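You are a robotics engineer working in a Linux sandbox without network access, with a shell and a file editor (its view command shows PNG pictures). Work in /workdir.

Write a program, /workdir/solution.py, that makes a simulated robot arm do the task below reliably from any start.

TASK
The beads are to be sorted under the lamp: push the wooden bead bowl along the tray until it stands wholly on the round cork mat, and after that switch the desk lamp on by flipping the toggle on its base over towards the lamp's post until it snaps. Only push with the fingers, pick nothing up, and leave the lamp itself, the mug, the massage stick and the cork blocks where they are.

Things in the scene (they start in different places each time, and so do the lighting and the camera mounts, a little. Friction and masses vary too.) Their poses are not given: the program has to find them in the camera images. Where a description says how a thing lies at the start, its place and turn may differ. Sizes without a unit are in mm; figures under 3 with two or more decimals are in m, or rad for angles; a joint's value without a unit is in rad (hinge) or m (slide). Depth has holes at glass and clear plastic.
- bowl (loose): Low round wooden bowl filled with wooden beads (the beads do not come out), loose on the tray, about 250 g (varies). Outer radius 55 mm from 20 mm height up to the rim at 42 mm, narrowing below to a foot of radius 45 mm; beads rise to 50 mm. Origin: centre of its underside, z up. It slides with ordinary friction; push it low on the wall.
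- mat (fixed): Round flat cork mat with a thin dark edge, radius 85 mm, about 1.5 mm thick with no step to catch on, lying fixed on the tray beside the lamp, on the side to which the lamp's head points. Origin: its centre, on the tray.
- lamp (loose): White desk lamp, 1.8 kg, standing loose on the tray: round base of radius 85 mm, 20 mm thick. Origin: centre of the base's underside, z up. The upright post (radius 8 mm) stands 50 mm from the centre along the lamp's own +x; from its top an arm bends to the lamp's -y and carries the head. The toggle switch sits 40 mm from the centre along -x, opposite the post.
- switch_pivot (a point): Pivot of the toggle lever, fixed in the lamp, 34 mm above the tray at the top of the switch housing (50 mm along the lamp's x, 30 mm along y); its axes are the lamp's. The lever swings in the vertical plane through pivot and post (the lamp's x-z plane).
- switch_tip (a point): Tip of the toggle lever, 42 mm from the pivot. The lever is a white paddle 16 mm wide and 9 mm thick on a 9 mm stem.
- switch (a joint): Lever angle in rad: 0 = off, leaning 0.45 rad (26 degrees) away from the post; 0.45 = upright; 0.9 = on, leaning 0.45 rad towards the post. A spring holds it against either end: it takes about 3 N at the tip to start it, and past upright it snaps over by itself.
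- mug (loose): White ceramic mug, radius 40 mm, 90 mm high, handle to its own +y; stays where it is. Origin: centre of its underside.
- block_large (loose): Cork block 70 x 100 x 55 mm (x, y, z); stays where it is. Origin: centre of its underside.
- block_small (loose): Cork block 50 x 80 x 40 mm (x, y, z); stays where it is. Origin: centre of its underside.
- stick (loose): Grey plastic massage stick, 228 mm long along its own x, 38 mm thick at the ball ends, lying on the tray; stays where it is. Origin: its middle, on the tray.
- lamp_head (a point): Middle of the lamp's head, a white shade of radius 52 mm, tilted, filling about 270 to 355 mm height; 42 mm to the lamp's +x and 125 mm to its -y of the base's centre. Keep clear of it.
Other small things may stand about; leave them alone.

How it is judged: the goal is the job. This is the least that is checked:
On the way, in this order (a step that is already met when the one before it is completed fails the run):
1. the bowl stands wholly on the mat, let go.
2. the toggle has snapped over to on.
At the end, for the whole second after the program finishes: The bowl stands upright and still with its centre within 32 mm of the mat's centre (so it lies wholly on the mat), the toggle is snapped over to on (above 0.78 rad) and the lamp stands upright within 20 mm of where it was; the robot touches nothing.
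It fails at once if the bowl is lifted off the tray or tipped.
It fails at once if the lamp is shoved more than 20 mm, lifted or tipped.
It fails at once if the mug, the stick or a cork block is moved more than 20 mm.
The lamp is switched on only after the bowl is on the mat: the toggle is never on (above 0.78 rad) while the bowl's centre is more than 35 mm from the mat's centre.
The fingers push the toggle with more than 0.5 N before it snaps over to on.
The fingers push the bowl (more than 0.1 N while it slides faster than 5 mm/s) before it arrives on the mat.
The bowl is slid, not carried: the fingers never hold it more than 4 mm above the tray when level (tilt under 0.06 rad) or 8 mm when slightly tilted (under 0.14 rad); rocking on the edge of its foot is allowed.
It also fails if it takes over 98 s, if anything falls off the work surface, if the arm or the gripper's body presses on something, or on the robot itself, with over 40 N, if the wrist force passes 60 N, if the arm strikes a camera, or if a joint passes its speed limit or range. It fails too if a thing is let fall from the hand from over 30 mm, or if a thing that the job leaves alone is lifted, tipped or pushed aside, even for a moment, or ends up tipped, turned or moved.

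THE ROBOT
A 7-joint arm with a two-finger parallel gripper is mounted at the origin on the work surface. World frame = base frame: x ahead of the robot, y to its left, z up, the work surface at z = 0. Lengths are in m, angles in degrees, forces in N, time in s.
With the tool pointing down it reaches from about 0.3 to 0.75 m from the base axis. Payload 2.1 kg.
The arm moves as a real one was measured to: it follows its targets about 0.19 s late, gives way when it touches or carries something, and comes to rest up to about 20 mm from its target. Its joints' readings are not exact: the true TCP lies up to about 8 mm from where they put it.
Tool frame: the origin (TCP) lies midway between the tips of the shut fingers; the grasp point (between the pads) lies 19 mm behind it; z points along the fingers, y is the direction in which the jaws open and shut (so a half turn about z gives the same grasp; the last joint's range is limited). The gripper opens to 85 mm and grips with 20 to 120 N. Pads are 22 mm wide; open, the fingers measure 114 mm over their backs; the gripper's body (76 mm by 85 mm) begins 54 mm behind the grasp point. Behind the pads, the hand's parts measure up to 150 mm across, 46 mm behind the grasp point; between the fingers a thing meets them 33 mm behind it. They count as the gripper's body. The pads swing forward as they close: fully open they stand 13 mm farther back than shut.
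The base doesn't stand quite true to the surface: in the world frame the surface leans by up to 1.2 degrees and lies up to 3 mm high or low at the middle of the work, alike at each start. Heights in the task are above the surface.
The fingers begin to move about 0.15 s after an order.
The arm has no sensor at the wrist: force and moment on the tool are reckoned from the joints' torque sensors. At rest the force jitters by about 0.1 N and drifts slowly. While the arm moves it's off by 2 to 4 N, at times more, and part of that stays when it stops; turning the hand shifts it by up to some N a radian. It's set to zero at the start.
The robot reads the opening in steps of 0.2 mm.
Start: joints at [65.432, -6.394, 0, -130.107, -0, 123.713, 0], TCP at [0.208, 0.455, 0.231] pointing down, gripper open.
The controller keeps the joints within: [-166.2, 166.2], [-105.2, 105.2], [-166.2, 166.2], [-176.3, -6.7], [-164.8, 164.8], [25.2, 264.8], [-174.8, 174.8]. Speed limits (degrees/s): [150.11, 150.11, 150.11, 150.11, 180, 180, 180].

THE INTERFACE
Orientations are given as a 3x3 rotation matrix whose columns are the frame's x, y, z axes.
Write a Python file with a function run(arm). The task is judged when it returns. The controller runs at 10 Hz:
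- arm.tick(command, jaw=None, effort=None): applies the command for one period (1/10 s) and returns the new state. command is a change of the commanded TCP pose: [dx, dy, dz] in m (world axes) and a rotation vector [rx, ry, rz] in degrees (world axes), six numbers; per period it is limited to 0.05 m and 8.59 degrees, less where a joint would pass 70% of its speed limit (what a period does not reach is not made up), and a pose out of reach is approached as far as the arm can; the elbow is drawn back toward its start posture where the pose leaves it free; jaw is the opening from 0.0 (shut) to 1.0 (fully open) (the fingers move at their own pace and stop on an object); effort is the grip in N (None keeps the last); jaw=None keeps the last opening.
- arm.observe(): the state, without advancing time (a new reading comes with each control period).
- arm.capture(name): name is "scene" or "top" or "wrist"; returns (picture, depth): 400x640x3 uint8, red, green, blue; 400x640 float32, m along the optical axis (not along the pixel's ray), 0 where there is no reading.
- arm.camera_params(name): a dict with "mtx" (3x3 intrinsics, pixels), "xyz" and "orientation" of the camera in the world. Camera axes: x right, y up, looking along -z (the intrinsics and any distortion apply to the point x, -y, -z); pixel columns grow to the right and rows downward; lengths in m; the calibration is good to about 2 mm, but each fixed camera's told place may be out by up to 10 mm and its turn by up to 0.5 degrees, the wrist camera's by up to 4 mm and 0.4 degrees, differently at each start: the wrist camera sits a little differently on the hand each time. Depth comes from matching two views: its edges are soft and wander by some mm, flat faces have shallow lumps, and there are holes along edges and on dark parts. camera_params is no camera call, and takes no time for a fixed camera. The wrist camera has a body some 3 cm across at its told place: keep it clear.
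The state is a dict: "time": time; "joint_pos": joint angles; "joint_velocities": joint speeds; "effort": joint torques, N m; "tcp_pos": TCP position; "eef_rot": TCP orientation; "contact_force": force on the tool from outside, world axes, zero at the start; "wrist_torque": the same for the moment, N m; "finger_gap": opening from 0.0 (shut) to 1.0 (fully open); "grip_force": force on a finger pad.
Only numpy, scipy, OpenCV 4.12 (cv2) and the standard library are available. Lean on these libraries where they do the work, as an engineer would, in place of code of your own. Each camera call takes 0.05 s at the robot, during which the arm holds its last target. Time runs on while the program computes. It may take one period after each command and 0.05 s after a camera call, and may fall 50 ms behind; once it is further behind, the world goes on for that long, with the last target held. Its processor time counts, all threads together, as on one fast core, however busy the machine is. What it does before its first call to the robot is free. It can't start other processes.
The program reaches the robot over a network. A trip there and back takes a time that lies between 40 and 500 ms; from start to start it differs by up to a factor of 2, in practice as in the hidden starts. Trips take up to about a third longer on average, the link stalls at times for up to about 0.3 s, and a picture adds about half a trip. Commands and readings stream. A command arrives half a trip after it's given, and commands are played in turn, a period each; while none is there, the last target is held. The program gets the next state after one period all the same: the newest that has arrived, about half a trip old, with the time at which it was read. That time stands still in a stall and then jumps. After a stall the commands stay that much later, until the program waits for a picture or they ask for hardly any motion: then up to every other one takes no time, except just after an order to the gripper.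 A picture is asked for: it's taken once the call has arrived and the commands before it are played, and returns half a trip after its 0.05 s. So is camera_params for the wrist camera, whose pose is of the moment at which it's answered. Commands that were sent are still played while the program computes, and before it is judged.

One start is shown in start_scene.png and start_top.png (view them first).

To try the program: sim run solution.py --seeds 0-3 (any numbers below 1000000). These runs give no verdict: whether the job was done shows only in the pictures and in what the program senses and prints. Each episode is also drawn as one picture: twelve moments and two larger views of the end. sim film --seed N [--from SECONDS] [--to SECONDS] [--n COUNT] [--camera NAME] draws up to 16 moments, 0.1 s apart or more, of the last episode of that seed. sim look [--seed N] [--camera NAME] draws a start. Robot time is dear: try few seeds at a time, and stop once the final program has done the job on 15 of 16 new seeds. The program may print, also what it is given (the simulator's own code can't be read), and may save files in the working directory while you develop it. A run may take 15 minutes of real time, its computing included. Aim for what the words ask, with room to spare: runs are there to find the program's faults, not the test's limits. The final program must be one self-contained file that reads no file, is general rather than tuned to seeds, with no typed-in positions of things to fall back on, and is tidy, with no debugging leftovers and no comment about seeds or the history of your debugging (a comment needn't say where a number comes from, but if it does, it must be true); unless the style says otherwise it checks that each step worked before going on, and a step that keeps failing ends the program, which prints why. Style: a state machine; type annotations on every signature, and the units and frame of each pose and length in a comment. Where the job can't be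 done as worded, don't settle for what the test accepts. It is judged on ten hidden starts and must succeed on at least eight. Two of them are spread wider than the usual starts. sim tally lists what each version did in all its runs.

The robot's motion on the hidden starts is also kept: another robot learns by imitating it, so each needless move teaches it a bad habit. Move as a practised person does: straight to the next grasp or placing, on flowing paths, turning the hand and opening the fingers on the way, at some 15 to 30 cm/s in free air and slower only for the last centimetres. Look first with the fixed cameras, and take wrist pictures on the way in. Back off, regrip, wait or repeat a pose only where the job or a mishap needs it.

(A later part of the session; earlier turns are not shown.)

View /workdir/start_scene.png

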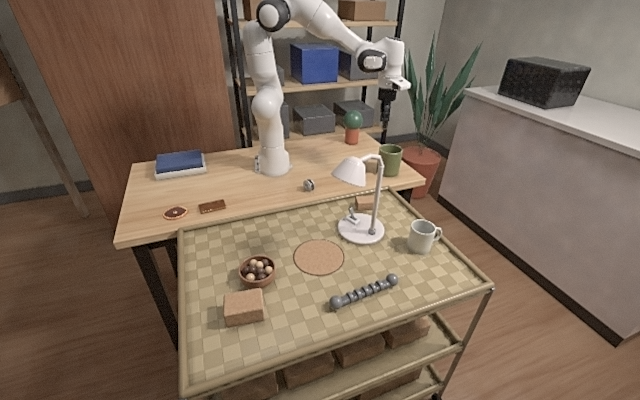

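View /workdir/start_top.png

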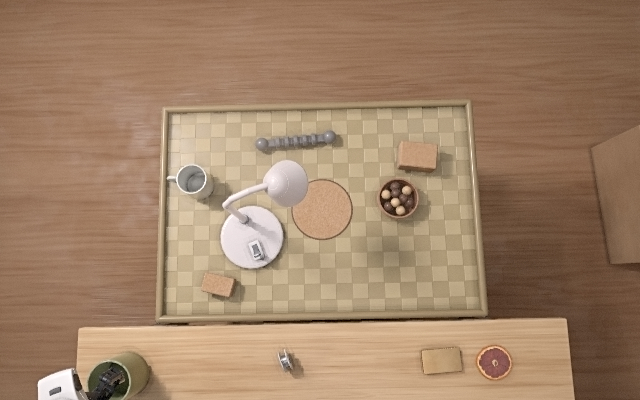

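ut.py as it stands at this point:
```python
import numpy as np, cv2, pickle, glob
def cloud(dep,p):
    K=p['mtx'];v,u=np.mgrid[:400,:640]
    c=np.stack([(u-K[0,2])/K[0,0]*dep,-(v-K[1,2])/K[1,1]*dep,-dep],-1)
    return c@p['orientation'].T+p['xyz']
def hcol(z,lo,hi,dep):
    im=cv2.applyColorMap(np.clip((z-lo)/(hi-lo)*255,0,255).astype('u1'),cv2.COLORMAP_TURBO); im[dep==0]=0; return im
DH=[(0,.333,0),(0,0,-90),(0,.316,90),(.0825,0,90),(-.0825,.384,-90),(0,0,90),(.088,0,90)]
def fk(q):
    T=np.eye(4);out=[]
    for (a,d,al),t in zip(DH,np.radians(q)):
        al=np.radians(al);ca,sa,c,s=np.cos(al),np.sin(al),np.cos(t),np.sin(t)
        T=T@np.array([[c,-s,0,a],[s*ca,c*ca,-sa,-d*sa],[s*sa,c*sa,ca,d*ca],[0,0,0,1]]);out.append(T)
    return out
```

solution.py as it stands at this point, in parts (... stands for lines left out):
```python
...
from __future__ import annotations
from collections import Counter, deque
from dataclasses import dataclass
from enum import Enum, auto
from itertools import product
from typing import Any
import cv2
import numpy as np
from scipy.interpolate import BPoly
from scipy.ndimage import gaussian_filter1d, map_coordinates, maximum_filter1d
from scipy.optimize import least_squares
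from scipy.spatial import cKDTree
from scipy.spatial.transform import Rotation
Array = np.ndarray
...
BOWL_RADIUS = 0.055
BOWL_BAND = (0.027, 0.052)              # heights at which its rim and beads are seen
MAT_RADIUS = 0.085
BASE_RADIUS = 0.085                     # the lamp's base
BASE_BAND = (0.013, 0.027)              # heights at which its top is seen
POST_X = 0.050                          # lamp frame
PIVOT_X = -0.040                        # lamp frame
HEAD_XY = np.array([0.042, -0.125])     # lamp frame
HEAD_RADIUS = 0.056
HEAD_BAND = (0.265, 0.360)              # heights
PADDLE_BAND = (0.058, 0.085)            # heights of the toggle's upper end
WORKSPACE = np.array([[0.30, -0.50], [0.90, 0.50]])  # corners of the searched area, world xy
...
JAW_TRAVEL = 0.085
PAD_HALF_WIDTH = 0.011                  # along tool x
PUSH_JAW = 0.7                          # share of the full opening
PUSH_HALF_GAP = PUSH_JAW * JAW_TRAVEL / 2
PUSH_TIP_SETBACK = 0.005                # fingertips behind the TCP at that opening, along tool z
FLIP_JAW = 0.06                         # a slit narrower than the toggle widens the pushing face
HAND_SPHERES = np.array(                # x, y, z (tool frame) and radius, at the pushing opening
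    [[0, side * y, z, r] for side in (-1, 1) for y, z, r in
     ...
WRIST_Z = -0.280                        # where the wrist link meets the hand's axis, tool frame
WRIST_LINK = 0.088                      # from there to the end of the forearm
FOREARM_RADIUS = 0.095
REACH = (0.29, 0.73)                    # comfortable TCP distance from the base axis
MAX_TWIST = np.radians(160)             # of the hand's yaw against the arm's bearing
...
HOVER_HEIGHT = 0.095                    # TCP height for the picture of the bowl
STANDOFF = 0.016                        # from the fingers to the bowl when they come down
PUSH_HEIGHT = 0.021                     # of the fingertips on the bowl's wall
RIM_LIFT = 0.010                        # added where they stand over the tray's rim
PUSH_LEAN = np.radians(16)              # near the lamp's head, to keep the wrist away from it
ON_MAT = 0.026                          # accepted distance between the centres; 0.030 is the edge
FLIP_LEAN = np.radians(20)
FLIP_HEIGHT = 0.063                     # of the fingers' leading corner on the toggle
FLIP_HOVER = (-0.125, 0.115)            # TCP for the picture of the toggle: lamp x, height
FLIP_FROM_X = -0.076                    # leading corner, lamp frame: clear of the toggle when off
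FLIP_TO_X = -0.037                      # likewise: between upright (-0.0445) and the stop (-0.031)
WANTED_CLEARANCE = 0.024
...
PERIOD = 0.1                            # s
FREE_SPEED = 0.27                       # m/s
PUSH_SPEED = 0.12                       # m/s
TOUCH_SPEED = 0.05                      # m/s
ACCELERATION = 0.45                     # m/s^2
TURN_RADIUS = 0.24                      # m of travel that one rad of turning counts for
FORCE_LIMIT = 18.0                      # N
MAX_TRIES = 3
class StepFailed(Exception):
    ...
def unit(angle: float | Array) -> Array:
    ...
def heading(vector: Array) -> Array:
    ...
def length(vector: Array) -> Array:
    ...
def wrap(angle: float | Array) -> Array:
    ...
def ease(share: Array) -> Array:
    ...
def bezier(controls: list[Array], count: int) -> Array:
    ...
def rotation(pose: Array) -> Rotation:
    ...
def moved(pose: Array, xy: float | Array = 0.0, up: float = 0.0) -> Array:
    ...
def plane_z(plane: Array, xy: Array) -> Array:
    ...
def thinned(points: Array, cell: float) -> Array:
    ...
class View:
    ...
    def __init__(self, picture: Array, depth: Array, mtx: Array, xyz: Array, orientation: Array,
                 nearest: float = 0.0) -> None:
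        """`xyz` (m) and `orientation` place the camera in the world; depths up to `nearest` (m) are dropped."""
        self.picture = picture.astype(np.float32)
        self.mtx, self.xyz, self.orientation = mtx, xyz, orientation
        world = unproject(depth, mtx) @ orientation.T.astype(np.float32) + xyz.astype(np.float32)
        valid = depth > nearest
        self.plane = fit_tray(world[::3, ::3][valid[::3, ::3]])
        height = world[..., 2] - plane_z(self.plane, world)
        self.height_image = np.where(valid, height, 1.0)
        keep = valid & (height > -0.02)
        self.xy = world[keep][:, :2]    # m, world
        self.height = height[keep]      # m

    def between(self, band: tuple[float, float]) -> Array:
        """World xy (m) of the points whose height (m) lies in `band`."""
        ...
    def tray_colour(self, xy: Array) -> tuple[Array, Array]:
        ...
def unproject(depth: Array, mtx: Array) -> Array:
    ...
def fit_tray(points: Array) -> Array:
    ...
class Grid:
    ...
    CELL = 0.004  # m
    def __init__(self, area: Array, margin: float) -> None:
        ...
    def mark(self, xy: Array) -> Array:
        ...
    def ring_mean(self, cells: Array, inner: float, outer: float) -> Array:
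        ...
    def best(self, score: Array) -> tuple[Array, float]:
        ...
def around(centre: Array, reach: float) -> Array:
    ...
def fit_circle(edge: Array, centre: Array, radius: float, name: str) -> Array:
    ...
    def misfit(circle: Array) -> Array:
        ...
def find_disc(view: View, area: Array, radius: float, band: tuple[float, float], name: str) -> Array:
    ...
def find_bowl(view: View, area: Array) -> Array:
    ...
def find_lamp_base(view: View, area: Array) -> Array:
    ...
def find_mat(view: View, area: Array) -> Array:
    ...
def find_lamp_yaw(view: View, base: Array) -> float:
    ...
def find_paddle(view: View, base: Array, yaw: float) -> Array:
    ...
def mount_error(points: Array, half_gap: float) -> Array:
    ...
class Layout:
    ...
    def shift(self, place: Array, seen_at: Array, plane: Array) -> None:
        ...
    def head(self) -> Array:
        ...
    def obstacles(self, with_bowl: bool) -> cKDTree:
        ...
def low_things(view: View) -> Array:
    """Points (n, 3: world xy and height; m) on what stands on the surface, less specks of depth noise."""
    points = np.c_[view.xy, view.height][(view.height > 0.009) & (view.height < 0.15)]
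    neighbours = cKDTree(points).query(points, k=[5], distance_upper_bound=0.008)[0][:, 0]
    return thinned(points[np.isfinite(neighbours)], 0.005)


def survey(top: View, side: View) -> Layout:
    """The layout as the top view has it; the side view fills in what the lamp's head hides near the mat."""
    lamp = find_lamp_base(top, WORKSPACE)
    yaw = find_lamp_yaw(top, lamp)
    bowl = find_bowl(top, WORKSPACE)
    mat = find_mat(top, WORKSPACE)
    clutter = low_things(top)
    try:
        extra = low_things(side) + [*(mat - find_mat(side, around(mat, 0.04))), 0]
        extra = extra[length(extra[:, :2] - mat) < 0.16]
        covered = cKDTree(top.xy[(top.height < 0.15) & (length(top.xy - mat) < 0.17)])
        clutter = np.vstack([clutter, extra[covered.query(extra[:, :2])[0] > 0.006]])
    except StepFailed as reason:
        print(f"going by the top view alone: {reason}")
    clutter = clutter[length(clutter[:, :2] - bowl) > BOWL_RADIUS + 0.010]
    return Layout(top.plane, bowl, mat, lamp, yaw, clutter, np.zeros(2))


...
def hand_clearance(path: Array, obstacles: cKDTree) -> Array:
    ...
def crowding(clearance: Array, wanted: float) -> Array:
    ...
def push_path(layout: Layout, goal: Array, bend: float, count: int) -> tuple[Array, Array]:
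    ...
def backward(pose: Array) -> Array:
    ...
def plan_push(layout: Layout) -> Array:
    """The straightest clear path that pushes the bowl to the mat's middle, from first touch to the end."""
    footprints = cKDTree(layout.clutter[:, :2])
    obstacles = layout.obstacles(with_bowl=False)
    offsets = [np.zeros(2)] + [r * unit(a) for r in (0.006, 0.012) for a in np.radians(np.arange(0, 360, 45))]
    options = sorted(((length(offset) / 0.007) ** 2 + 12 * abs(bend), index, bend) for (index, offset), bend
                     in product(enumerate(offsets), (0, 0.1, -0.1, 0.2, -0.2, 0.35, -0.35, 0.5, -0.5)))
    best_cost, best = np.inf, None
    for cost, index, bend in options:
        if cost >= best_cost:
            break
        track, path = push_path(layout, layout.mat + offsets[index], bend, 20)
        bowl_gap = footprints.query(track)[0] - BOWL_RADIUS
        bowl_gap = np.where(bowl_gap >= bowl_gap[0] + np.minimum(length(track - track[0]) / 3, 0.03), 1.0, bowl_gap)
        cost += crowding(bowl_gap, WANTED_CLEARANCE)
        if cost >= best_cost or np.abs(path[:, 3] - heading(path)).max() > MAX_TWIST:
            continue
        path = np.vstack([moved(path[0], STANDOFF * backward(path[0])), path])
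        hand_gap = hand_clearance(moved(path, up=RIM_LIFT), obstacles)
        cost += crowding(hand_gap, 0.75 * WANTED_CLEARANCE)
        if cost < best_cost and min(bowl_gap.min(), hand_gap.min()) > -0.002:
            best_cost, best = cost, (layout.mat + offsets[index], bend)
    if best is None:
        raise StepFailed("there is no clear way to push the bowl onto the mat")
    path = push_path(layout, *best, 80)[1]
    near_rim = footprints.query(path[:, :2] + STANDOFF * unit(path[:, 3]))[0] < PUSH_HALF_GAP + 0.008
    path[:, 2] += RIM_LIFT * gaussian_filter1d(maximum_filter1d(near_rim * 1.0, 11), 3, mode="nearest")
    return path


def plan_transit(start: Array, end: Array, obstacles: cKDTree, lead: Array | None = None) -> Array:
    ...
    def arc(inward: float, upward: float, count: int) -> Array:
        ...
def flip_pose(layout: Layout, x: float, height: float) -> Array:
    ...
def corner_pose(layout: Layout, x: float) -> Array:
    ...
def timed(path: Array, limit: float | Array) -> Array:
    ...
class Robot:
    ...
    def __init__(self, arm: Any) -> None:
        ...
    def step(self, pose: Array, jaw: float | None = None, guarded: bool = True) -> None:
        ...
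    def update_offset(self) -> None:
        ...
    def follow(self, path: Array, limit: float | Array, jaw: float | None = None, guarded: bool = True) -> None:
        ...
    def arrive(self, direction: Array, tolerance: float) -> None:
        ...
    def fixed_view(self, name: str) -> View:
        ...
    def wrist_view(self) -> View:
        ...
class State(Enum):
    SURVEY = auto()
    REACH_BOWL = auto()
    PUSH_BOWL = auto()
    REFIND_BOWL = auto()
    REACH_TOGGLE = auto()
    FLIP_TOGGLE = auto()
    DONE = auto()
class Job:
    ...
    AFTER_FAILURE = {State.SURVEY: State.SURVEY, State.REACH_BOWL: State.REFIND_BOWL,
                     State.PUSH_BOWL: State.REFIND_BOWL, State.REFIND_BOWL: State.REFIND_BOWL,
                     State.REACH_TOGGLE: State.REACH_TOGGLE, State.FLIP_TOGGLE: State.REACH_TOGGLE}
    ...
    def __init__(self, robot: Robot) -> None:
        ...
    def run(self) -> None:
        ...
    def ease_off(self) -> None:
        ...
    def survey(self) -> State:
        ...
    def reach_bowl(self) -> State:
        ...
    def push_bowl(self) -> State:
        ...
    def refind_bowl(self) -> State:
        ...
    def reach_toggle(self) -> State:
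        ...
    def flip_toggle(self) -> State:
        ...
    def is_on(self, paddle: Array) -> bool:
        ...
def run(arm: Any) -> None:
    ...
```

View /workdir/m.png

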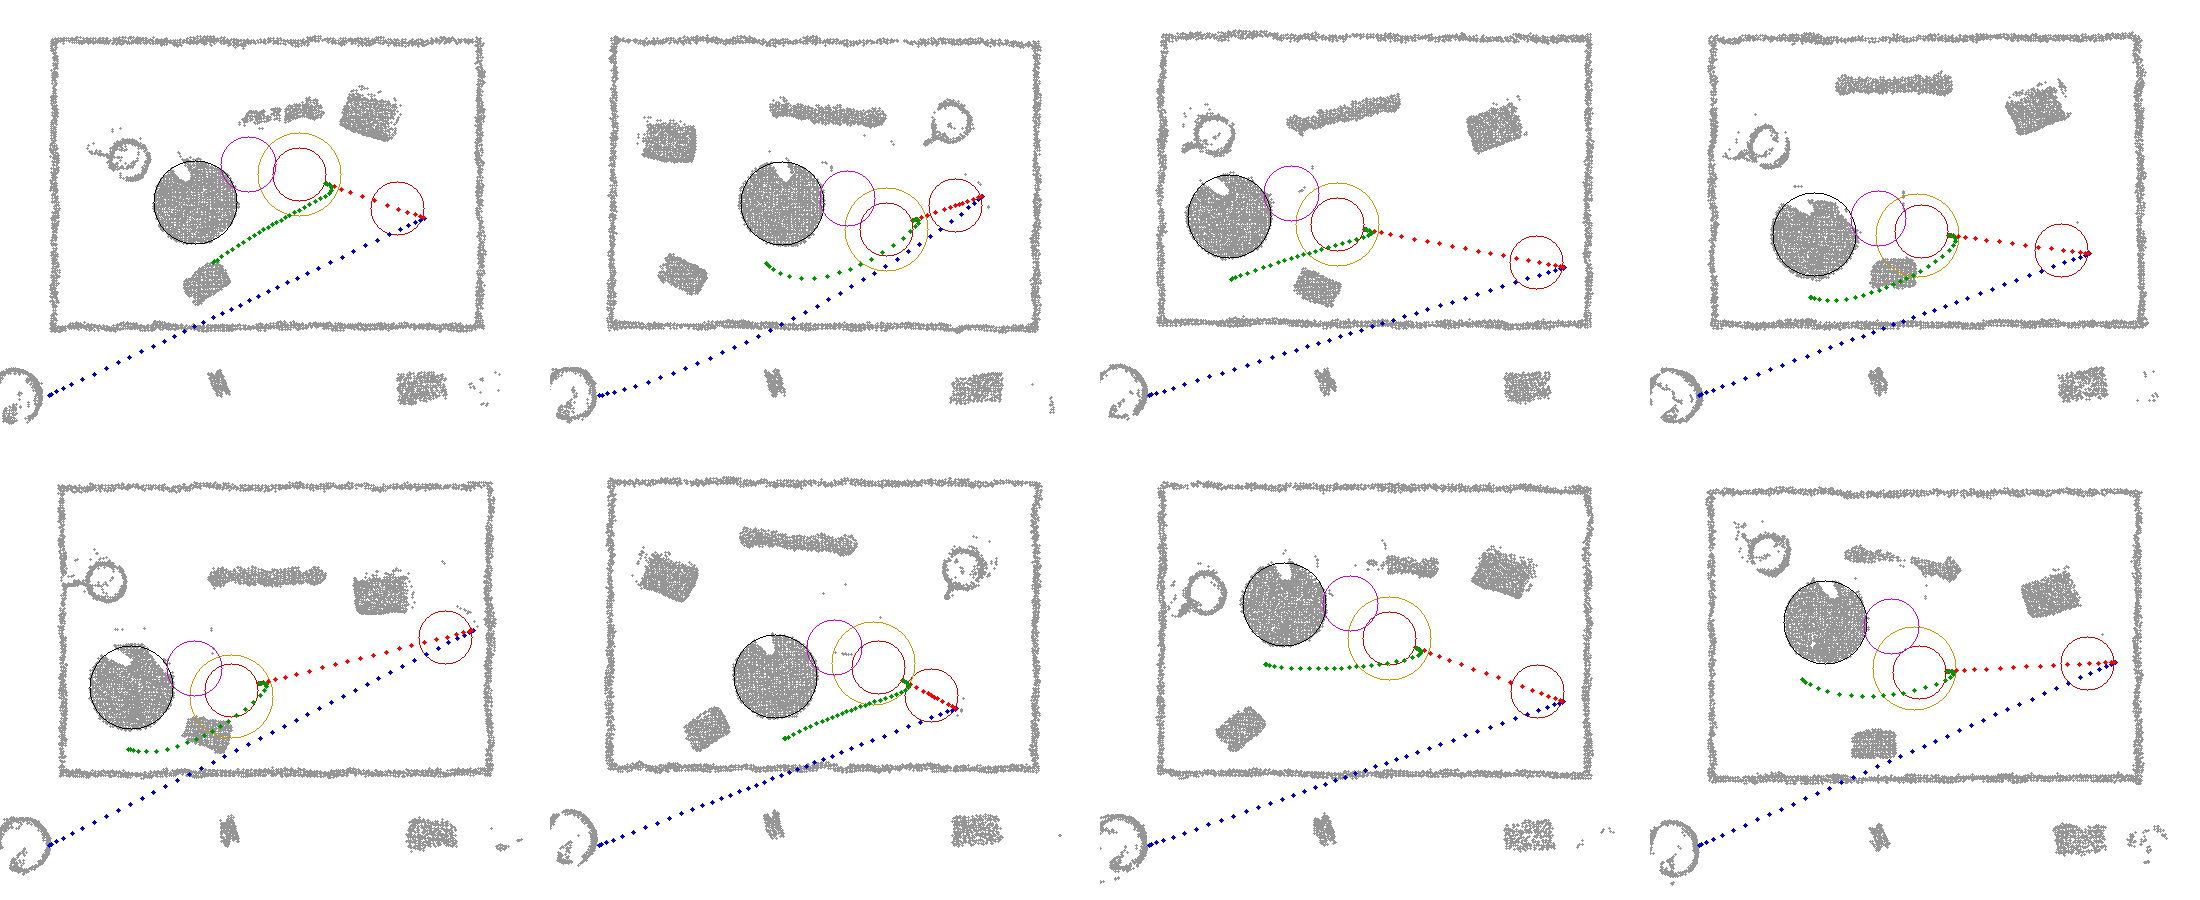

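```bash
cd /workdir; python3 - <<'E'
s=open('solution.py').read()
def rep(a,b):
    global s
    assert s.count(a)==1,a
    s=s.replace(a,b)
rep('''        self.height = height[keep]      # m
''','''        self.height = height[keep]      # m
        # How far (m) each point lies below the highest one close to it in the picture.
        self.drop = (cv2.dilate(np.where(valid, height, 0), np.ones((9, 9), np.uint8)) - height)[keep]
''')
rep('''on what stands on the surface, less specks of depth noise."""
    points = np.c_[view.xy, view.height][(view.height > 0.009) & (view.height < 0.15)]
''','''on the tops of low things, without soft edges and specks."""
    points = np.c_[view.xy, view.height][(view.height > 0.009) & (view.height < 0.15) & (view.drop < 0.025)]
''')
rep("top.xy[(top.height < 0.15) & (length","top.xy[(top.height + top.drop < 0.15) & (length")
rep("for r in (0.006, 0.012) for a in np.radians(np.arange(0, 360, 45))]","for r in (0.006, 0.012, 0.017, 0.022) for a in np.arange(12) * np.pi / 6]")
rep("sorted(((length(offset) / 0.007) ** 2 +","sorted(((length(offset) / 0.005) ** 2 +")
open('solution.py','w').write(s)
E
OMP_NUM_THREADS=1 OPENBLAS_NUM_THREADS=1 python3 off.py | grep bowl
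cat > suffix.py <<'E'

import pickle, time as _t
class _Log:
    def __init__(s,a): s.a=a; s.ticks=[]; s.pics=[]; s.robot=None; s.cp={}
    def tick(s,c,jaw=None,effort=None):
        st=s.a.tick(c,jaw=jaw,effort=effort); r=s.robot
        s.ticks.append((np.array(c),st,r.pose.copy(),r.offset.copy())); return st
    def observe(s): return s.a.observe()
    def capture(s,n):
        c=s.a.capture(n); s.pics.append((n,len(s.ticks),c,s.a.observe())); return c
    def camera_params(s,n):
        s.cp[n]=s.a.camera_params(n); return s.cp[n]
def run(arm):
    l=_Log(arm); r=Robot(l); l.robot=r; j=Job(r); s0=r.state
    sh=Layout.shift; hist=[]
    def shift(self,a,b,p):
        print('  shift',np.round((b-a)*1000,1),'dz %.1f'%(1000*(plane_z(p,b)-plane_z(self.plane,b)))); sh(self,a,b,p)
        hist.append((self.bowl,self.mat,self.lamp,self.lamp_yaw,self.plane))
    Layout.shift=shift
    try: j.run()
    finally:
        Layout.shift=sh
        print('mount',r.mount_error)
        l.capture('top'); l.capture('scene')
        pickle.dump(dict(ticks=l.ticks,pics=l.pics,cp=l.cp,s0=s0,hist=hist,mount=(r.mount_xyz,r.mount_axes,r.mount_error),push=getattr(j,'push',None),lay=vars(j.layout)),open(f'data/r{_t.time():.2f}.pkl','wb'))
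E
cat solution.py suffix.py > dev.py; sim run dev.py --seeds 5
```

View /workdir/m.png

```text
bowl [ 0.582 -0.245] mat [ 0.651 -0.048] lamp [0.594 0.16 ] 17 goal [0. 0.] matgap 0.055 bowlgap 0.085 t [0.145 0.009 0.021 0.031]
bowl [ 0.588 -0.261] mat [ 0.541 -0.123] lamp [0.593 0.086] -14 goal [-0.  0.] matgap 0.078 bowlgap 0.011 t [0.152 0.009 0.017 0.022]
bowl [ 0.476 -0.323] mat [0.551 0.075] lamp [0.566 0.291] 2 goal [0. 0.] matgap 0.053 bowlgap 0.040 t [0.131 0.008 0.026 0.029]
bowl [ 0.5   -0.272] mat [0.528 0.016] lamp [0.53 0.22] -4 goal [ 0.01  -0.006] matgap -0.003 bowlgap 0.085 t [0.13  0.074 0.022 0.029]
bowl [ 0.625 -0.341] mat [0.508 0.086] lamp [0.526 0.287] -2 goal [ 0.01  -0.006] matgap 0.003 bowlgap 0.011 t [0.14  0.052 0.023 0.026]
bowl [ 0.509 -0.213] mat [ 0.573 -0.098] lamp [0.546 0.098] 8 goal [0. 0.] matgap 0.057 bowlgap 0.010 t [0.14  0.009 0.021 0.031]
bowl [ 0.516 -0.324] mat [ 0.623 -0.029] lamp [0.691 0.181] -18 goal [0. 0.] matgap 0.075 bowlgap 0.036 t [0.127 0.008 0.024 0.027]
bowl [ 0.572 -0.324] mat [0.563 0.02 ] lamp [0.656 0.199] -22 goal [-0.015 -0.008] matgap -0.013 bowlgap 0.039 t [0.128 0.171 0.025 0.028]
seed 5: ran (24.68 s, 0.27 s of it while the program computed)
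  peaks (forces smoothed over 0.04 s; joint_speed as a share of its limit): {'wrist_N': 8.23, 'joint_speed': 0.39}
  printed:
      shift [  2.2 -12.2] dz 4.7
    PUSH_BOWL failed: the bowl was not found
      shift [ 2.  22.3] dz -2.9
    the toggle's end is -18 mm from its pivot towards the post
    the lamp is 18 mm from where it was seen before the push
    the toggle's end is +12 mm from its pivot towards the post
    done: the bowl is on the mat and the lamp is on
    mount [-0.00320167 -0.0017258   0.        ]
seed 5 drawn, picture: /workdir/pics/film_10_5.png
1 run
```

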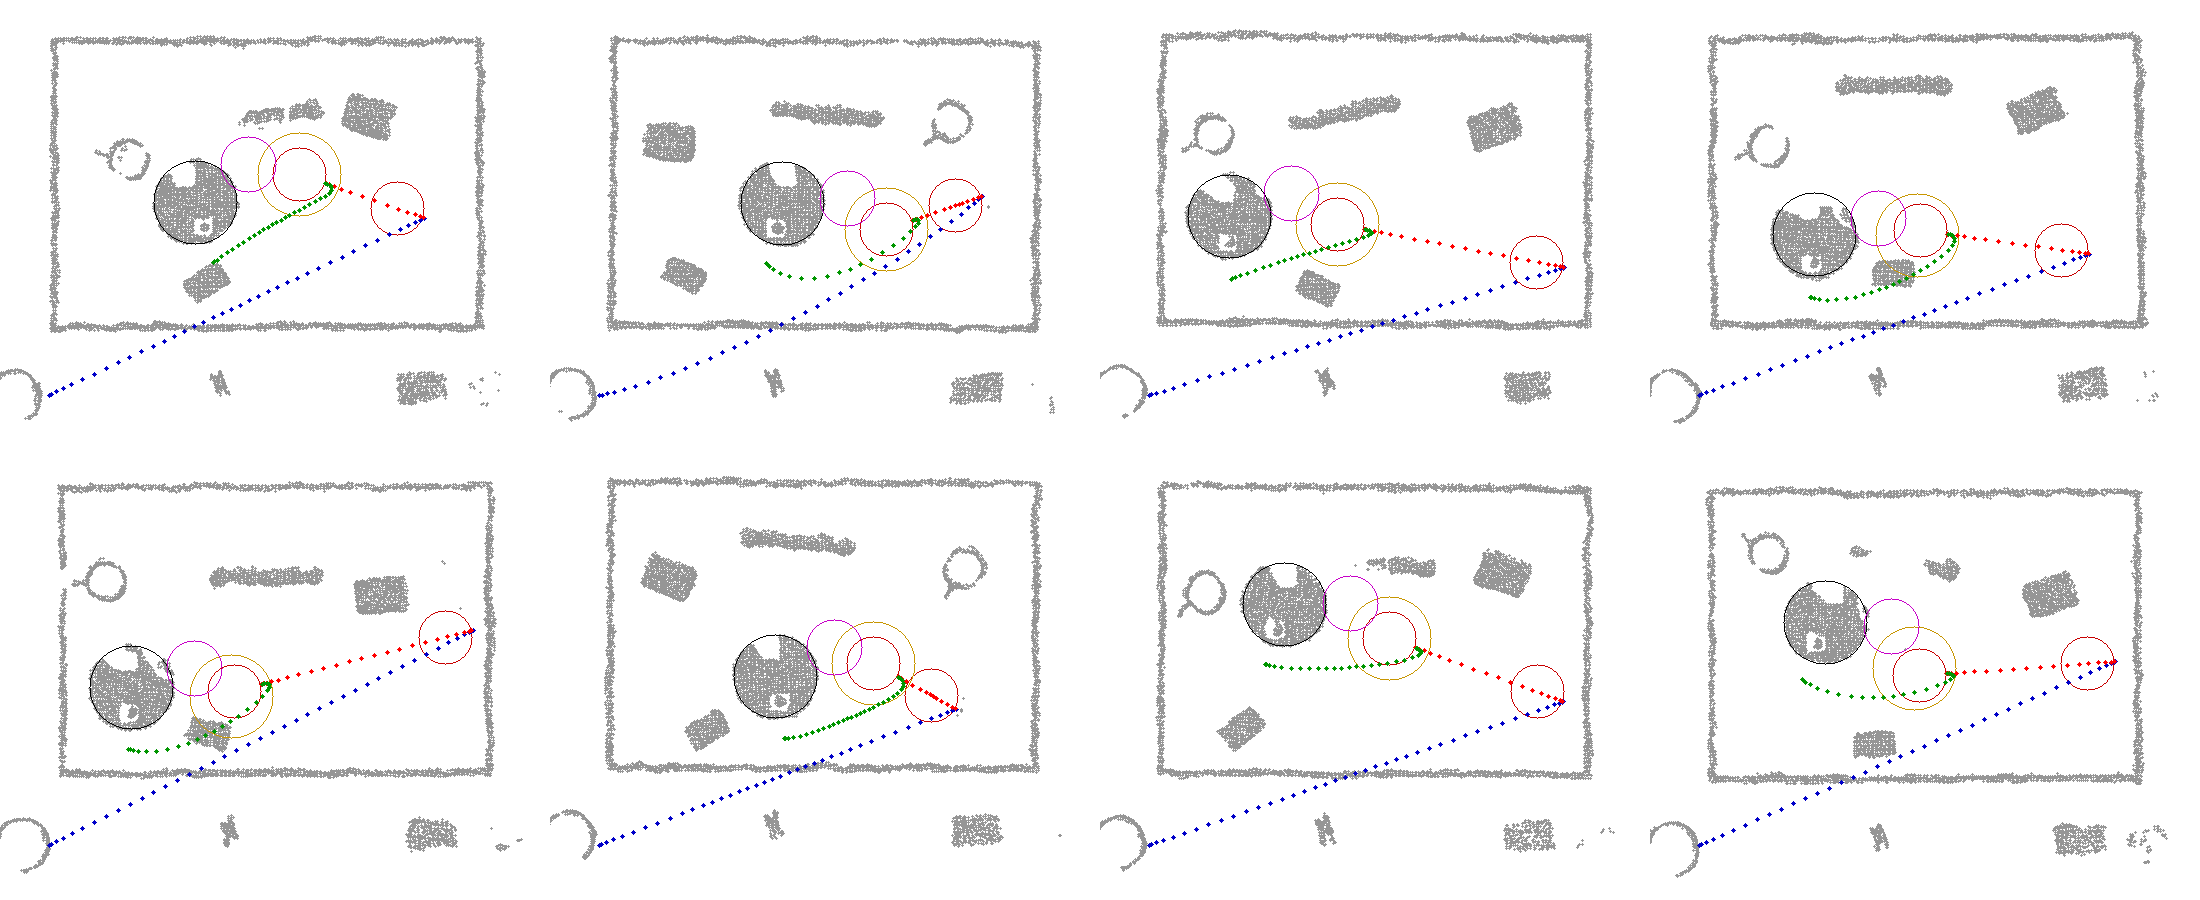

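```bash
cd /workdir; cat > an.py <<'E'
from ut import *
import sys, solution as S
np.set_printoptions(precision=1,suppress=True,linewidth=200)
def load(k): return pickle.load(open(sorted(glob.glob('data/r*'))[k],'rb'))
class Fake:
    def __init__(s,d,pic): s.d=d;s.pic=pic;s.st=d['s0']
    def camera_params(s,n): return s.d['cp'][n]
    def observe(s): return s.st
    def capture(s,n): s.st=s.pic[3]; return s.pic[2]
def views(d):
    f=Fake(d,None);r=S.Robot(f);out=[]
    for p in d['pics']:
        f.pic=p;out.append((p[0],r.wrist_view() if p[0]=='wrist' else r.fixed_view(p[0]),p))
    return out
if __name__=='__main__':
    d=load(int(sys.argv[1]));rows=[]
    for n,v,p in views(d):
        if n=='wrist':
            h=v.height_image;rows.append(np.hstack([p[2][0][...,::-1],hcol(h,-.02,.1,h!=1)]));print(p[1],p[3]['time'],v.plane*1000,p[3]['joint_velocities'])
    cv2.imwrite('m.png',np.vstack(rows))
    if len(sys.argv)>2:
      T=d['ticks']
      for i,(c,s,pose,off) in enumerate(T):
        if i%int(sys.argv[2])==0:print(i,'%.2f'%s['time'],pose[:3]*1000,'meas',s['tcp_pos']*1000,'off',off*1000,'F',s['contact_force'],'%.2f'%s['finger_gap'],'q7 %.0f'%s['joint_pos'][6])
E
python3 an.py -1 2
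```

View /workdir/m.png

```text
41 5.55 [-11.4 -14.7   5.5] [-5.7  5.5  4.5  7.6 -0.  -2.1 -0. ]
106 12.4917 [  3.8 -12.1   2.6] [ 0.7  0.5 -0.   0.5  0.   0.   0. ]
161 18.9 [  1.4 -24.7   3.9] [ 6.2  9.3 -5.5  7.7 -3.3 -1.2  1.7]
193 22.5 [  6.8 -31.4  14.8] [ 0.  -5.7  0.1 -5.9  2.7  0.1 -2.3]
0 1.15 [207.8 454.7 229.3] meas [207.8 454.7 229.4] off [0. 0. 0.] F [-0.1 -0.4 -0.1] 1.00 q7 0
2 1.33 [210.4 446.2 228. ] meas [207.9 454.7 229.4] off [0. 0. 0.] F [-0.1 -0.2 -0.2] 1.00 q7 -0
4 1.55 [217.9 421.5 224.1] meas [207.9 454.5 229.1] off [0. 0. 0.] F [-0.5 -0.4  0.6] 0.80 q7 0
6 1.73 [230.4 380.1 217.5] meas [210.9 446.9 224.5] off [ 0.   0.1 -0.4] F [-0.6  0.7 -0.5] 0.70 q7 -0
8 1.95 [245.7 329.8 209.5] meas [223.8 415.3 216.6] off [ 0.2  0.3 -1.5] F [-0.6 -0.6  0.7] 0.70 q7 -1
10 2.15 [261.  279.4 201.5] meas [241.5 369.6 211.2] off [ 1.1  0.7 -2.3] F [ 1.2 -2.  -0.6] 0.70 q7 -1
12 2.35 [276.3 229.  193.5] meas [258.2 316.7 206.1] off [ 2.3  1.1 -2.6] F [-0.2  0.2  0.7] 0.70 q7 -0
14 2.55 [291.5 178.8 185.6] meas [271.8 264.6 200.2] off [ 3.3  1.4 -2.5] F [-0.3 -0.2 -0.2] 0.70 q7 3
16 2.75 [305.7 131.9 178.1] meas [284.7 212.4 193.1] off [ 3.9  1.5 -2.1] F [ 1.5  0.  -0.3] 0.70 q7 8
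18 2.95 [319.2  87.4 171.1] meas [297.3 161.6 185.9] off [ 4.1  1.5 -1.7] F [ 2.3  0.6 -0.3] 0.70 q7 13
20 3.15 [332.4  44.1 164.2] meas [309.1 114.9 178.9] off [ 4.   1.4 -1.2] F [ 3.6 -2.2  0.2] 0.70 q7 19
22 3.34 [345.4   1.  157.4] meas [320.1  73.  173. ] off [ 3.6  1.2 -0.8] F [ 2.8 -0.2 -0.5] 0.70 q7 24
24 3.53 [358.7 -42.7 150.4] meas [330.4  32.5 169.1] off [ 3.   0.9 -0. ] F [ 1.9 -1.4  0.7] 0.70 q7 29
26 3.68 [372.5 -88.3 143.2] meas [337.4   1.8 163. ] off [2.1 0.4 0.9] F [ 3.3 -2.   1.8] 0.70 q7 34
28 3.95 [ 387.3 -137.1  135.4] meas [352.1 -55.1 152.5] off [ 0.7 -0.1  1.4] F [ 0.6 -2.2  0.2] 0.70 q7 41
30 4.14 [ 402.6 -187.5  127.4] meas [365.8 -99.9 146.2] off [-0.6 -0.6  1.9] F [ 3.5 -3.6 -1.6] 0.70 q7 46
32 4.34 [ 417.9 -237.9  119.4] meas [ 381.3 -147.6  138.8] off [-1.8 -1.1  2.5] F [ 3.5 -2.6  2.3] 0.70 q7 51
34 4.54 [ 433.2 -288.2  111.5] meas [ 397.4 -196.6  130.6] off [-2.8 -1.5  3.1] F [ 2.8 -4.1  0.2] 0.70 q7 54
36 4.75 [ 447.7 -336.2  103.8] meas [ 414.7 -248.   121.6] off [-3.6 -1.9  3.6] F [ 1.8 -2.5  0.4] 0.70 q7 56
38 4.94 [ 457.7 -369.2   98.6] meas [ 431.5 -297.3  112.7] off [-4.2 -2.2  4. ] F [ 2.7 -3.6  1.4] 0.70 q7 57
40 5.13 [ 462.4 -384.6   96.2] meas [ 445.4 -343.6  102.8] off [-4.6 -2.3  4.2] F [ 2.5 -4.5  0.7] 0.70 q7 57
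42 5.81 [ 463.4 -390.2   94. ] meas [ 465.6 -388.3   88.8] off [-4.6 -2.5  3.1] F [ 3.2 -6.7 -0.3] 0.70 q7 57
44 6.01 [ 463.1 -401.6   81.5] meas [ 466.2 -388.    88.9] off [-3.7 -1.7  1.3] F [ 3.2 -4.7  0.3] 0.70 q7 57
46 6.21 [ 462.9 -410.9   60.1] meas [ 465.7 -391.2   86.4] off [-2.7 -1.   0.1] F [ 2.1 -3.6  0.6] 0.70 q7 56
48 6.41 [ 463.3 -412.2   41.5] meas [ 460.7 -400.9   73.7] off [-2.9 -0.4 -0.3] F [ 1.8 -2.9  0.7] 0.70 q7 56
50 6.60 [ 465.  -403.6   32.3] meas [ 457.  -407.3   54.2] off [-5.3  0.4 -0.6] F [ 3.1 -4.8 -1.4] 0.70 q7 55
52 6.81 [ 466.9 -393.6   31.3] meas [ 459.3 -405.3   35.4] off [-7.1  1.3 -0.7] F [ 2.7 -4.9  1.6] 0.70 q7 55
54 7.01 [ 468.8 -383.7   31. ] meas [ 466.2 -396.5   29.3] off [-7.6  1.  -1.5] F [ 0.6 -3.4 -1.4] 0.70 q7 55
56 7.21 [ 471.2 -371.    29.8] meas [ 472.9 -389.    28.7] off [-6.3  0.4 -2.5] F [ 0.5 -7.1  0.4] 0.70 q7 56
58 7.40 [ 474.8 -352.    25.4] meas [ 476.  -386.1   28.6] off [-3.8 -0.2 -3. ] F [ 0.5 -7.8  0.4] 0.70 q7 57
60 7.61 [ 479.2 -328.9   21.4] meas [ 480.6 -375.7   26.1] off [-1.3 -0.7 -3.5] F [ 1.1 -7.   1.1] 0.70 q7 58
62 7.81 [ 483.6 -305.5   20.7] meas [ 483.6 -354.6   20.3] off [ 1.  -1.2 -5. ] F [ 0.7 -5.4 -0.9] 0.70 q7 60
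64 8.01 [ 488.  -282.    20.6] meas [ 488.2 -330.4   18.1] off [ 2.8 -1.6 -6.5] F [ 3.3 -6.2  0.7] 0.70 q7 63
66 8.20 [ 492.5 -258.6   20.4] meas [ 491.  -304.8   17.8] off [ 4.8 -1.8 -6.8] F [ 2.  -6.  -0.6] 0.70 q7 66
68 8.40 [ 496.9 -235.1   20.2] meas [ 492.9 -278.6   17.7] off [ 5.8 -1.8 -7.4] F [ 4.4 -4.4 -1.3] 0.70 q7 68
70 8.61 [ 501.4 -211.6   20. ] meas [ 494.8 -253.2   17.7] off [ 5.9 -1.8 -8.2] F [ 2.2 -6.8 -0.2] 0.70 q7 71
72 8.81 [ 505.8 -188.2   19.9] meas [ 497.5 -229.3   18.2] off [ 5.7 -1.8 -8.8] F [ 1.8 -6.2 -0.2] 0.70 q7 74
74 9.01 [ 510.3 -164.7   19.7] meas [ 501.3 -205.4   19.2] off [ 5.3 -1.7 -9. ] F [ 1.2 -6.  -0.8] 0.70 q7 77
76 9.19 [ 514.7 -141.3   19.5] meas [ 505.4 -183.3   19.9] off [ 4.9 -1.6 -8.8] F [ 4.6 -5.7 -0.5] 0.70 q7 79
78 9.41 [ 519.1 -117.8   19.3] meas [ 509.9 -158.2   20.2] off [ 4.6 -1.6 -8.7] F [ 3.2 -5.5 -1.7] 0.70 q7 81
80 9.61 [523.6 -94.4  19.2] meas [ 514.2 -135.4   19.9] off [ 4.1 -1.5 -8.5] F [ 3.  -4.9  1.5] 0.70 q7 81
82 9.81 [528.  -70.9  19. ] meas [ 519.2 -110.1   19.6] off [ 3.7 -1.4 -8.5] F [ 1.8 -3.  -1.3] 0.70 q7 81
84 10.01 [532.5 -47.5  18.8] meas [524.4 -84.8  20.5] off [ 3.5 -1.3 -8.3] F [ 3.3 -6.7 -1.3] 0.70 q7 79
86 10.21 [536.8 -24.6  18.6] meas [528.6 -62.3  22.1] off [ 3.3 -1.3 -7.4] F [ 2.2 -6.1 -0.2] 0.70 q7 77
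88 10.41 [539.9  -8.   18.5] meas [532.1 -39.6  23.9] off [ 2.9 -1.2 -6. ] F [ 1.4 -5.7 -1.6] 0.70 q7 76
90 10.59 [542.    3.   18.4] meas [534.3 -20.6  25.4] off [ 2.1 -1.  -4.1] F [ 2.9 -7.1 -2. ] 0.70 q7 76
92 10.80 [542.9   7.9  18.4] meas [535.7  -7.7  25. ] off [ 0.9 -0.5 -2.3] F [ 1.2 -6.4  2.9] 0.70 q7 76
94 11.01 [542.9   7.9  18.4] meas [537.2  -1.6  24.7] off [-0.  -0.2 -1.1] F [ 2.2 -7.5  1. ] 0.70 q7 76
96 11.20 [542.9   7.9  18.4] meas [537.9   0.3  24.2] off [-0.4  0.  -0.3] F [ 2.9 -7.6  1. ] 0.70 q7 76
98 11.40 [542.9   7.9  18.4] meas [537.8   0.4  23.1] off [-0.6  0.1 -0.2] F [ 3.2 -6.5 -0. ] 0.70 q7 76
100 11.60 [542.9   7.9  18.4] meas [537.7   0.4  22. ] off [-0.7  0.  -0.8] F [ 2.9 -6.   0.7] 0.70 q7 76
102 11.81 [542.9   7.9  18.4] meas [537.7   0.4  21.7] off [-1.6 -2.3 -0.8] F [ 2.1 -6.5  0.9] 0.70 q7 76
104 12.01 [542.9   7.9  18.4] meas [537.7   0.5  21.7] off [-2.9 -4.8 -0. ] F [ 2.5 -6.3  1.1] 0.70 q7 76
106 12.60 [542.9   7.9  18.4] meas [539.4   6.9  21.4] off [-4.  -5.9  1. ] F [ 1.  -7.8  1.4] 0.70 q7 76
108 12.78 [541.8   1.7  23.8] meas [539.4   6.9  21.3] off [-4.9 -5.2  1.8] F [ 0.7 -8.   1.6] 0.70 q7 76
110 13.00 [540.2  -6.4  43.9] meas [539.5   6.5  21.3] off [-5.4 -4.9  2.2] F [ 1.2 -5.9 -0.3] 0.70 q7 76
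112 13.19 [539.6 -10.   66.7] meas [542.9   2.8  23.4] off [-5.7 -5.1  2.2] F [ 2.7 -4.6 -1.9] 0.70 q7 76
114 13.40 [539.3 -11.5  89.7] meas [548.5  -4.   37.7] off [-3.4 -5.7  1.9] F [ 1.1 -5.1 -0.8] 0.70 q7 76
116 13.60 [539.2 -11.8 105. ] meas [550.6  -6.4  62.8] off [ 0.3 -5.1  2.1] F [ 3.5 -3.9 -0.2] 0.70 q7 76
118 13.78 [537.4 -12.7 108.9] meas [550.7  -6.7  85.9] off [ 3.  -3.5  2.4] F [ 4.6 -3.4 -0.6] 0.70 q7 77
120 14.00 [522.9 -20.  112.8] meas [549.9  -7.7 100.6] off [ 5.2 -2.2  2.7] F [ 2.8 -4.8  3.2] 0.70 q7 77
122 14.19 [494.  -34.5 120.6] meas [542.6 -12.4 100.5] off [ 6.1 -2.4  3. ] F [ 2.6 -4.5  0.3] 0.70 q7 77
124 14.40 [451.7 -55.8 132. ] meas [523.4 -23.7 101.1] off [ 4.8 -3.8  0.9] F [ 2.7 -5.3 -0.2] 0.70 q7 76
126 14.59 [406.5 -78.5 144.2] meas [493.7 -39.6 109.1] off [ 4.6 -4.5 -1.4] F [ 2.6 -3.7 -2. ] 0.70 q7 75
128 14.79 [ 361.4 -101.2  156.4] meas [452.  -61.9 124.1] off [ 4.7 -5.2 -2.6] F [ 2.8 -4.8 -0.4] 0.70 q7 75
130 15.00 [ 319.1 -122.5  167.8] meas [403.7 -85.5 142.5] off [ 4.9 -6.  -3.1] F [ 2.9 -4.9 -0.3] 0.70 q7 76
132 15.20 [ 290.1 -137.1  175.6] meas [ 356.7 -106.8  158.2] off [ 5.1 -6.5 -3.1] F [ 0.3 -4.1  0.7] 0.70 q7 77
134 15.40 [ 275.7 -144.4  179.5] meas [ 315.7 -124.5  171.1] off [ 5.3 -6.6 -2.8] F [ 2.6 -5.1  0.3] 0.70 q7 77
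136 16.09 [ 274.8 -143.   179.6] meas [ 276.5 -137.1  181.6] off [ 5.1 -6.  -2.3] F [ 1.4 -3.1  0.4] 0.70 q7 75
138 16.31 [ 281.2 -127.3  177.2] meas [ 276.4 -137.   181.6] off [ 5.1 -5.2 -1.9] F [ 1.6 -3.2  0.3] 0.70 q7 75
140 16.51 [294.1 -95.4 172.3] meas [ 276.1 -135.3  180.6] off [ 4.9 -5.  -1.4] F [ 3.6 -5.8  0.6] 0.70 q7 75
142 16.71 [312.9 -49.1 165.3] meas [ 281.9 -115.6  177.7] off [ 4.3 -4.8 -1.1] F [ 2.4 -5.9 -0.3] 0.70 q7 75
144 16.91 [330.2  -6.4 158.7] meas [297.2 -75.4 174. ] off [ 3.7 -4.4 -0.7] F [ 4.8 -4.7  1.3] 0.70 q7 75
146 17.11 [345.1  30.2 153.1] meas [315.2 -28.6 168.7] off [ 3.  -4.   0.2] F [ 2.2 -3.1  1.6] 0.70 q7 74
148 17.30 [359.1  64.7 147.8] meas [329.9   7.4 163.4] off [ 2.2 -3.5  1.3] F [ 1.6 -2.9  0.9] 0.70 q7 69
150 17.51 [373.1  99.3 142.5] meas [345.   43.4 156.7] off [ 1.6 -3.1  2.2] F [ 3.4 -2.9 -1.5] 0.70 q7 63
152 17.71 [388.  135.9 136.9] meas [356.3  77.4 148.2] off [ 0.8 -2.6  2.7] F [ 1.9 -3.1  0.5] 0.70 q7 57
154 17.91 [405.3 178.5 130.4] meas [369.4 110.  142.3] off [-0.6 -2.   2.7] F [ 3.7 -2.1  1.1] 0.70 q7 52
156 18.11 [424.1 224.8 123.3] meas [385.3 146.5 137.7] off [-1.6 -1.6  2.8] F [ 1.9 -3.   0.6] 0.70 q7 50
158 18.30 [437.1 256.8 118.4] meas [401.2 189.1 132.3] off [-2.3 -1.2  3.2] F [ 2.1 -1.4 -0.1] 0.70 q7 51
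160 18.50 [443.4 272.5 116. ] meas [418.6 231.2 125.4] off [-3.3 -0.7  3.7] F [ 0.9 -2.3  1.1] 0.70 q7 58
162 19.11 [445.2 275.3 112.8] meas [444.2 276.7 110.7] off [-3.8 -0.3  3.2] F [ 0.7 -2.   1.2] 0.70 q7 64
164 19.31 [449.9 277.9  98.3] meas [444.4 276.6 110.8] off [-4.2  0.3  2.5] F [ 0.8 -1.8  1.8] 0.67 q7 64
166 19.51 [459.1 282.1  77.7] meas [446.2 274.4 107.4] off [-4.3  0.2  2.4] F [ 2.2 -2.8  1.3] 0.33 q7 65
168 19.71 [471.1 285.8  62.5] meas [451.7 272.3  94.1] off [-4.1 -1.6  2.2] F [ 3.  -1.4  1.8] 0.06 q7 67
170 19.91 [483.8 288.2  56.9] meas [461.8 275.   74.5] off [-3.8 -4.2  1.9] F [ 2.2 -2.5 -0.1] 0.06 q7 69
172 20.10 [493.9 289.5  56.8] meas [473.6 279.9  59.6] off [-3.8 -5.9  1.3] F [ 1.6 -1.2 -1.3] 0.06 q7 69
174 20.31 [503.4 290.7  56.7] meas [486.4 287.1  54.6] off [-4.1 -6.3  0.1] F [-0.1 -1.1  0.3] 0.06 q7 69
176 20.51 [512.9 291.9  56.7] meas [496.8 291.8  55.8] off [-4.4 -5.5 -0.4] F [ 2.3 -1.5  0.1] 0.06 q7 67
178 20.71 [522.3 293.1  56.7] meas [502.3 293.7  55.8] off [-4.7 -4.5 -0. ] F [-2.1 -4.3  2.2] 0.06 q7 65
180 20.91 [524.4 293.4  56.7] meas [509.9 294.7  56.6] off [-4.8 -3.7 -0.2] F [-1.  -2.7  2.7] 0.06 q7 63
182 21.11 [524.4 293.4  56.7] meas [522.5 294.5  58.4] off [-4.8 -3.3  0.2] F [ 2.9 -1.7  0.7] 0.06 q7 61
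184 21.29 [523.1 293.2  58.1] meas [525.6 293.7  57.1] off [-4.5 -3.2  0.7] F [ 0.7 -4.7  5.8] 0.06 q7 60
186 21.51 [517.7 292.6  71.6] meas [525.6 293.9  56.9] off [-4.  -3.2  0.5] F [-1.1 -4.4  7.9] 0.06 q7 59
188 21.69 [513.8 292.1 100.7] meas [525.4 294.2  57.4] off [-3.7 -3.   0.4] F [ 2.4 -2.8  1.2] 0.06 q7 58
190 21.90 [512.6 291.9 130.1] meas [528.  300.5  69.4] off [-3.1 -2.1  0.9] F [ 0.8  0.4 -0.3] 0.06 q7 55
192 22.10 [512.5 291.9 143.5] meas [530.5 304.  100.4] off [0.6 1.4 2.2] F [ 1.7 -1.7  0.1] 0.06 q7 50
```

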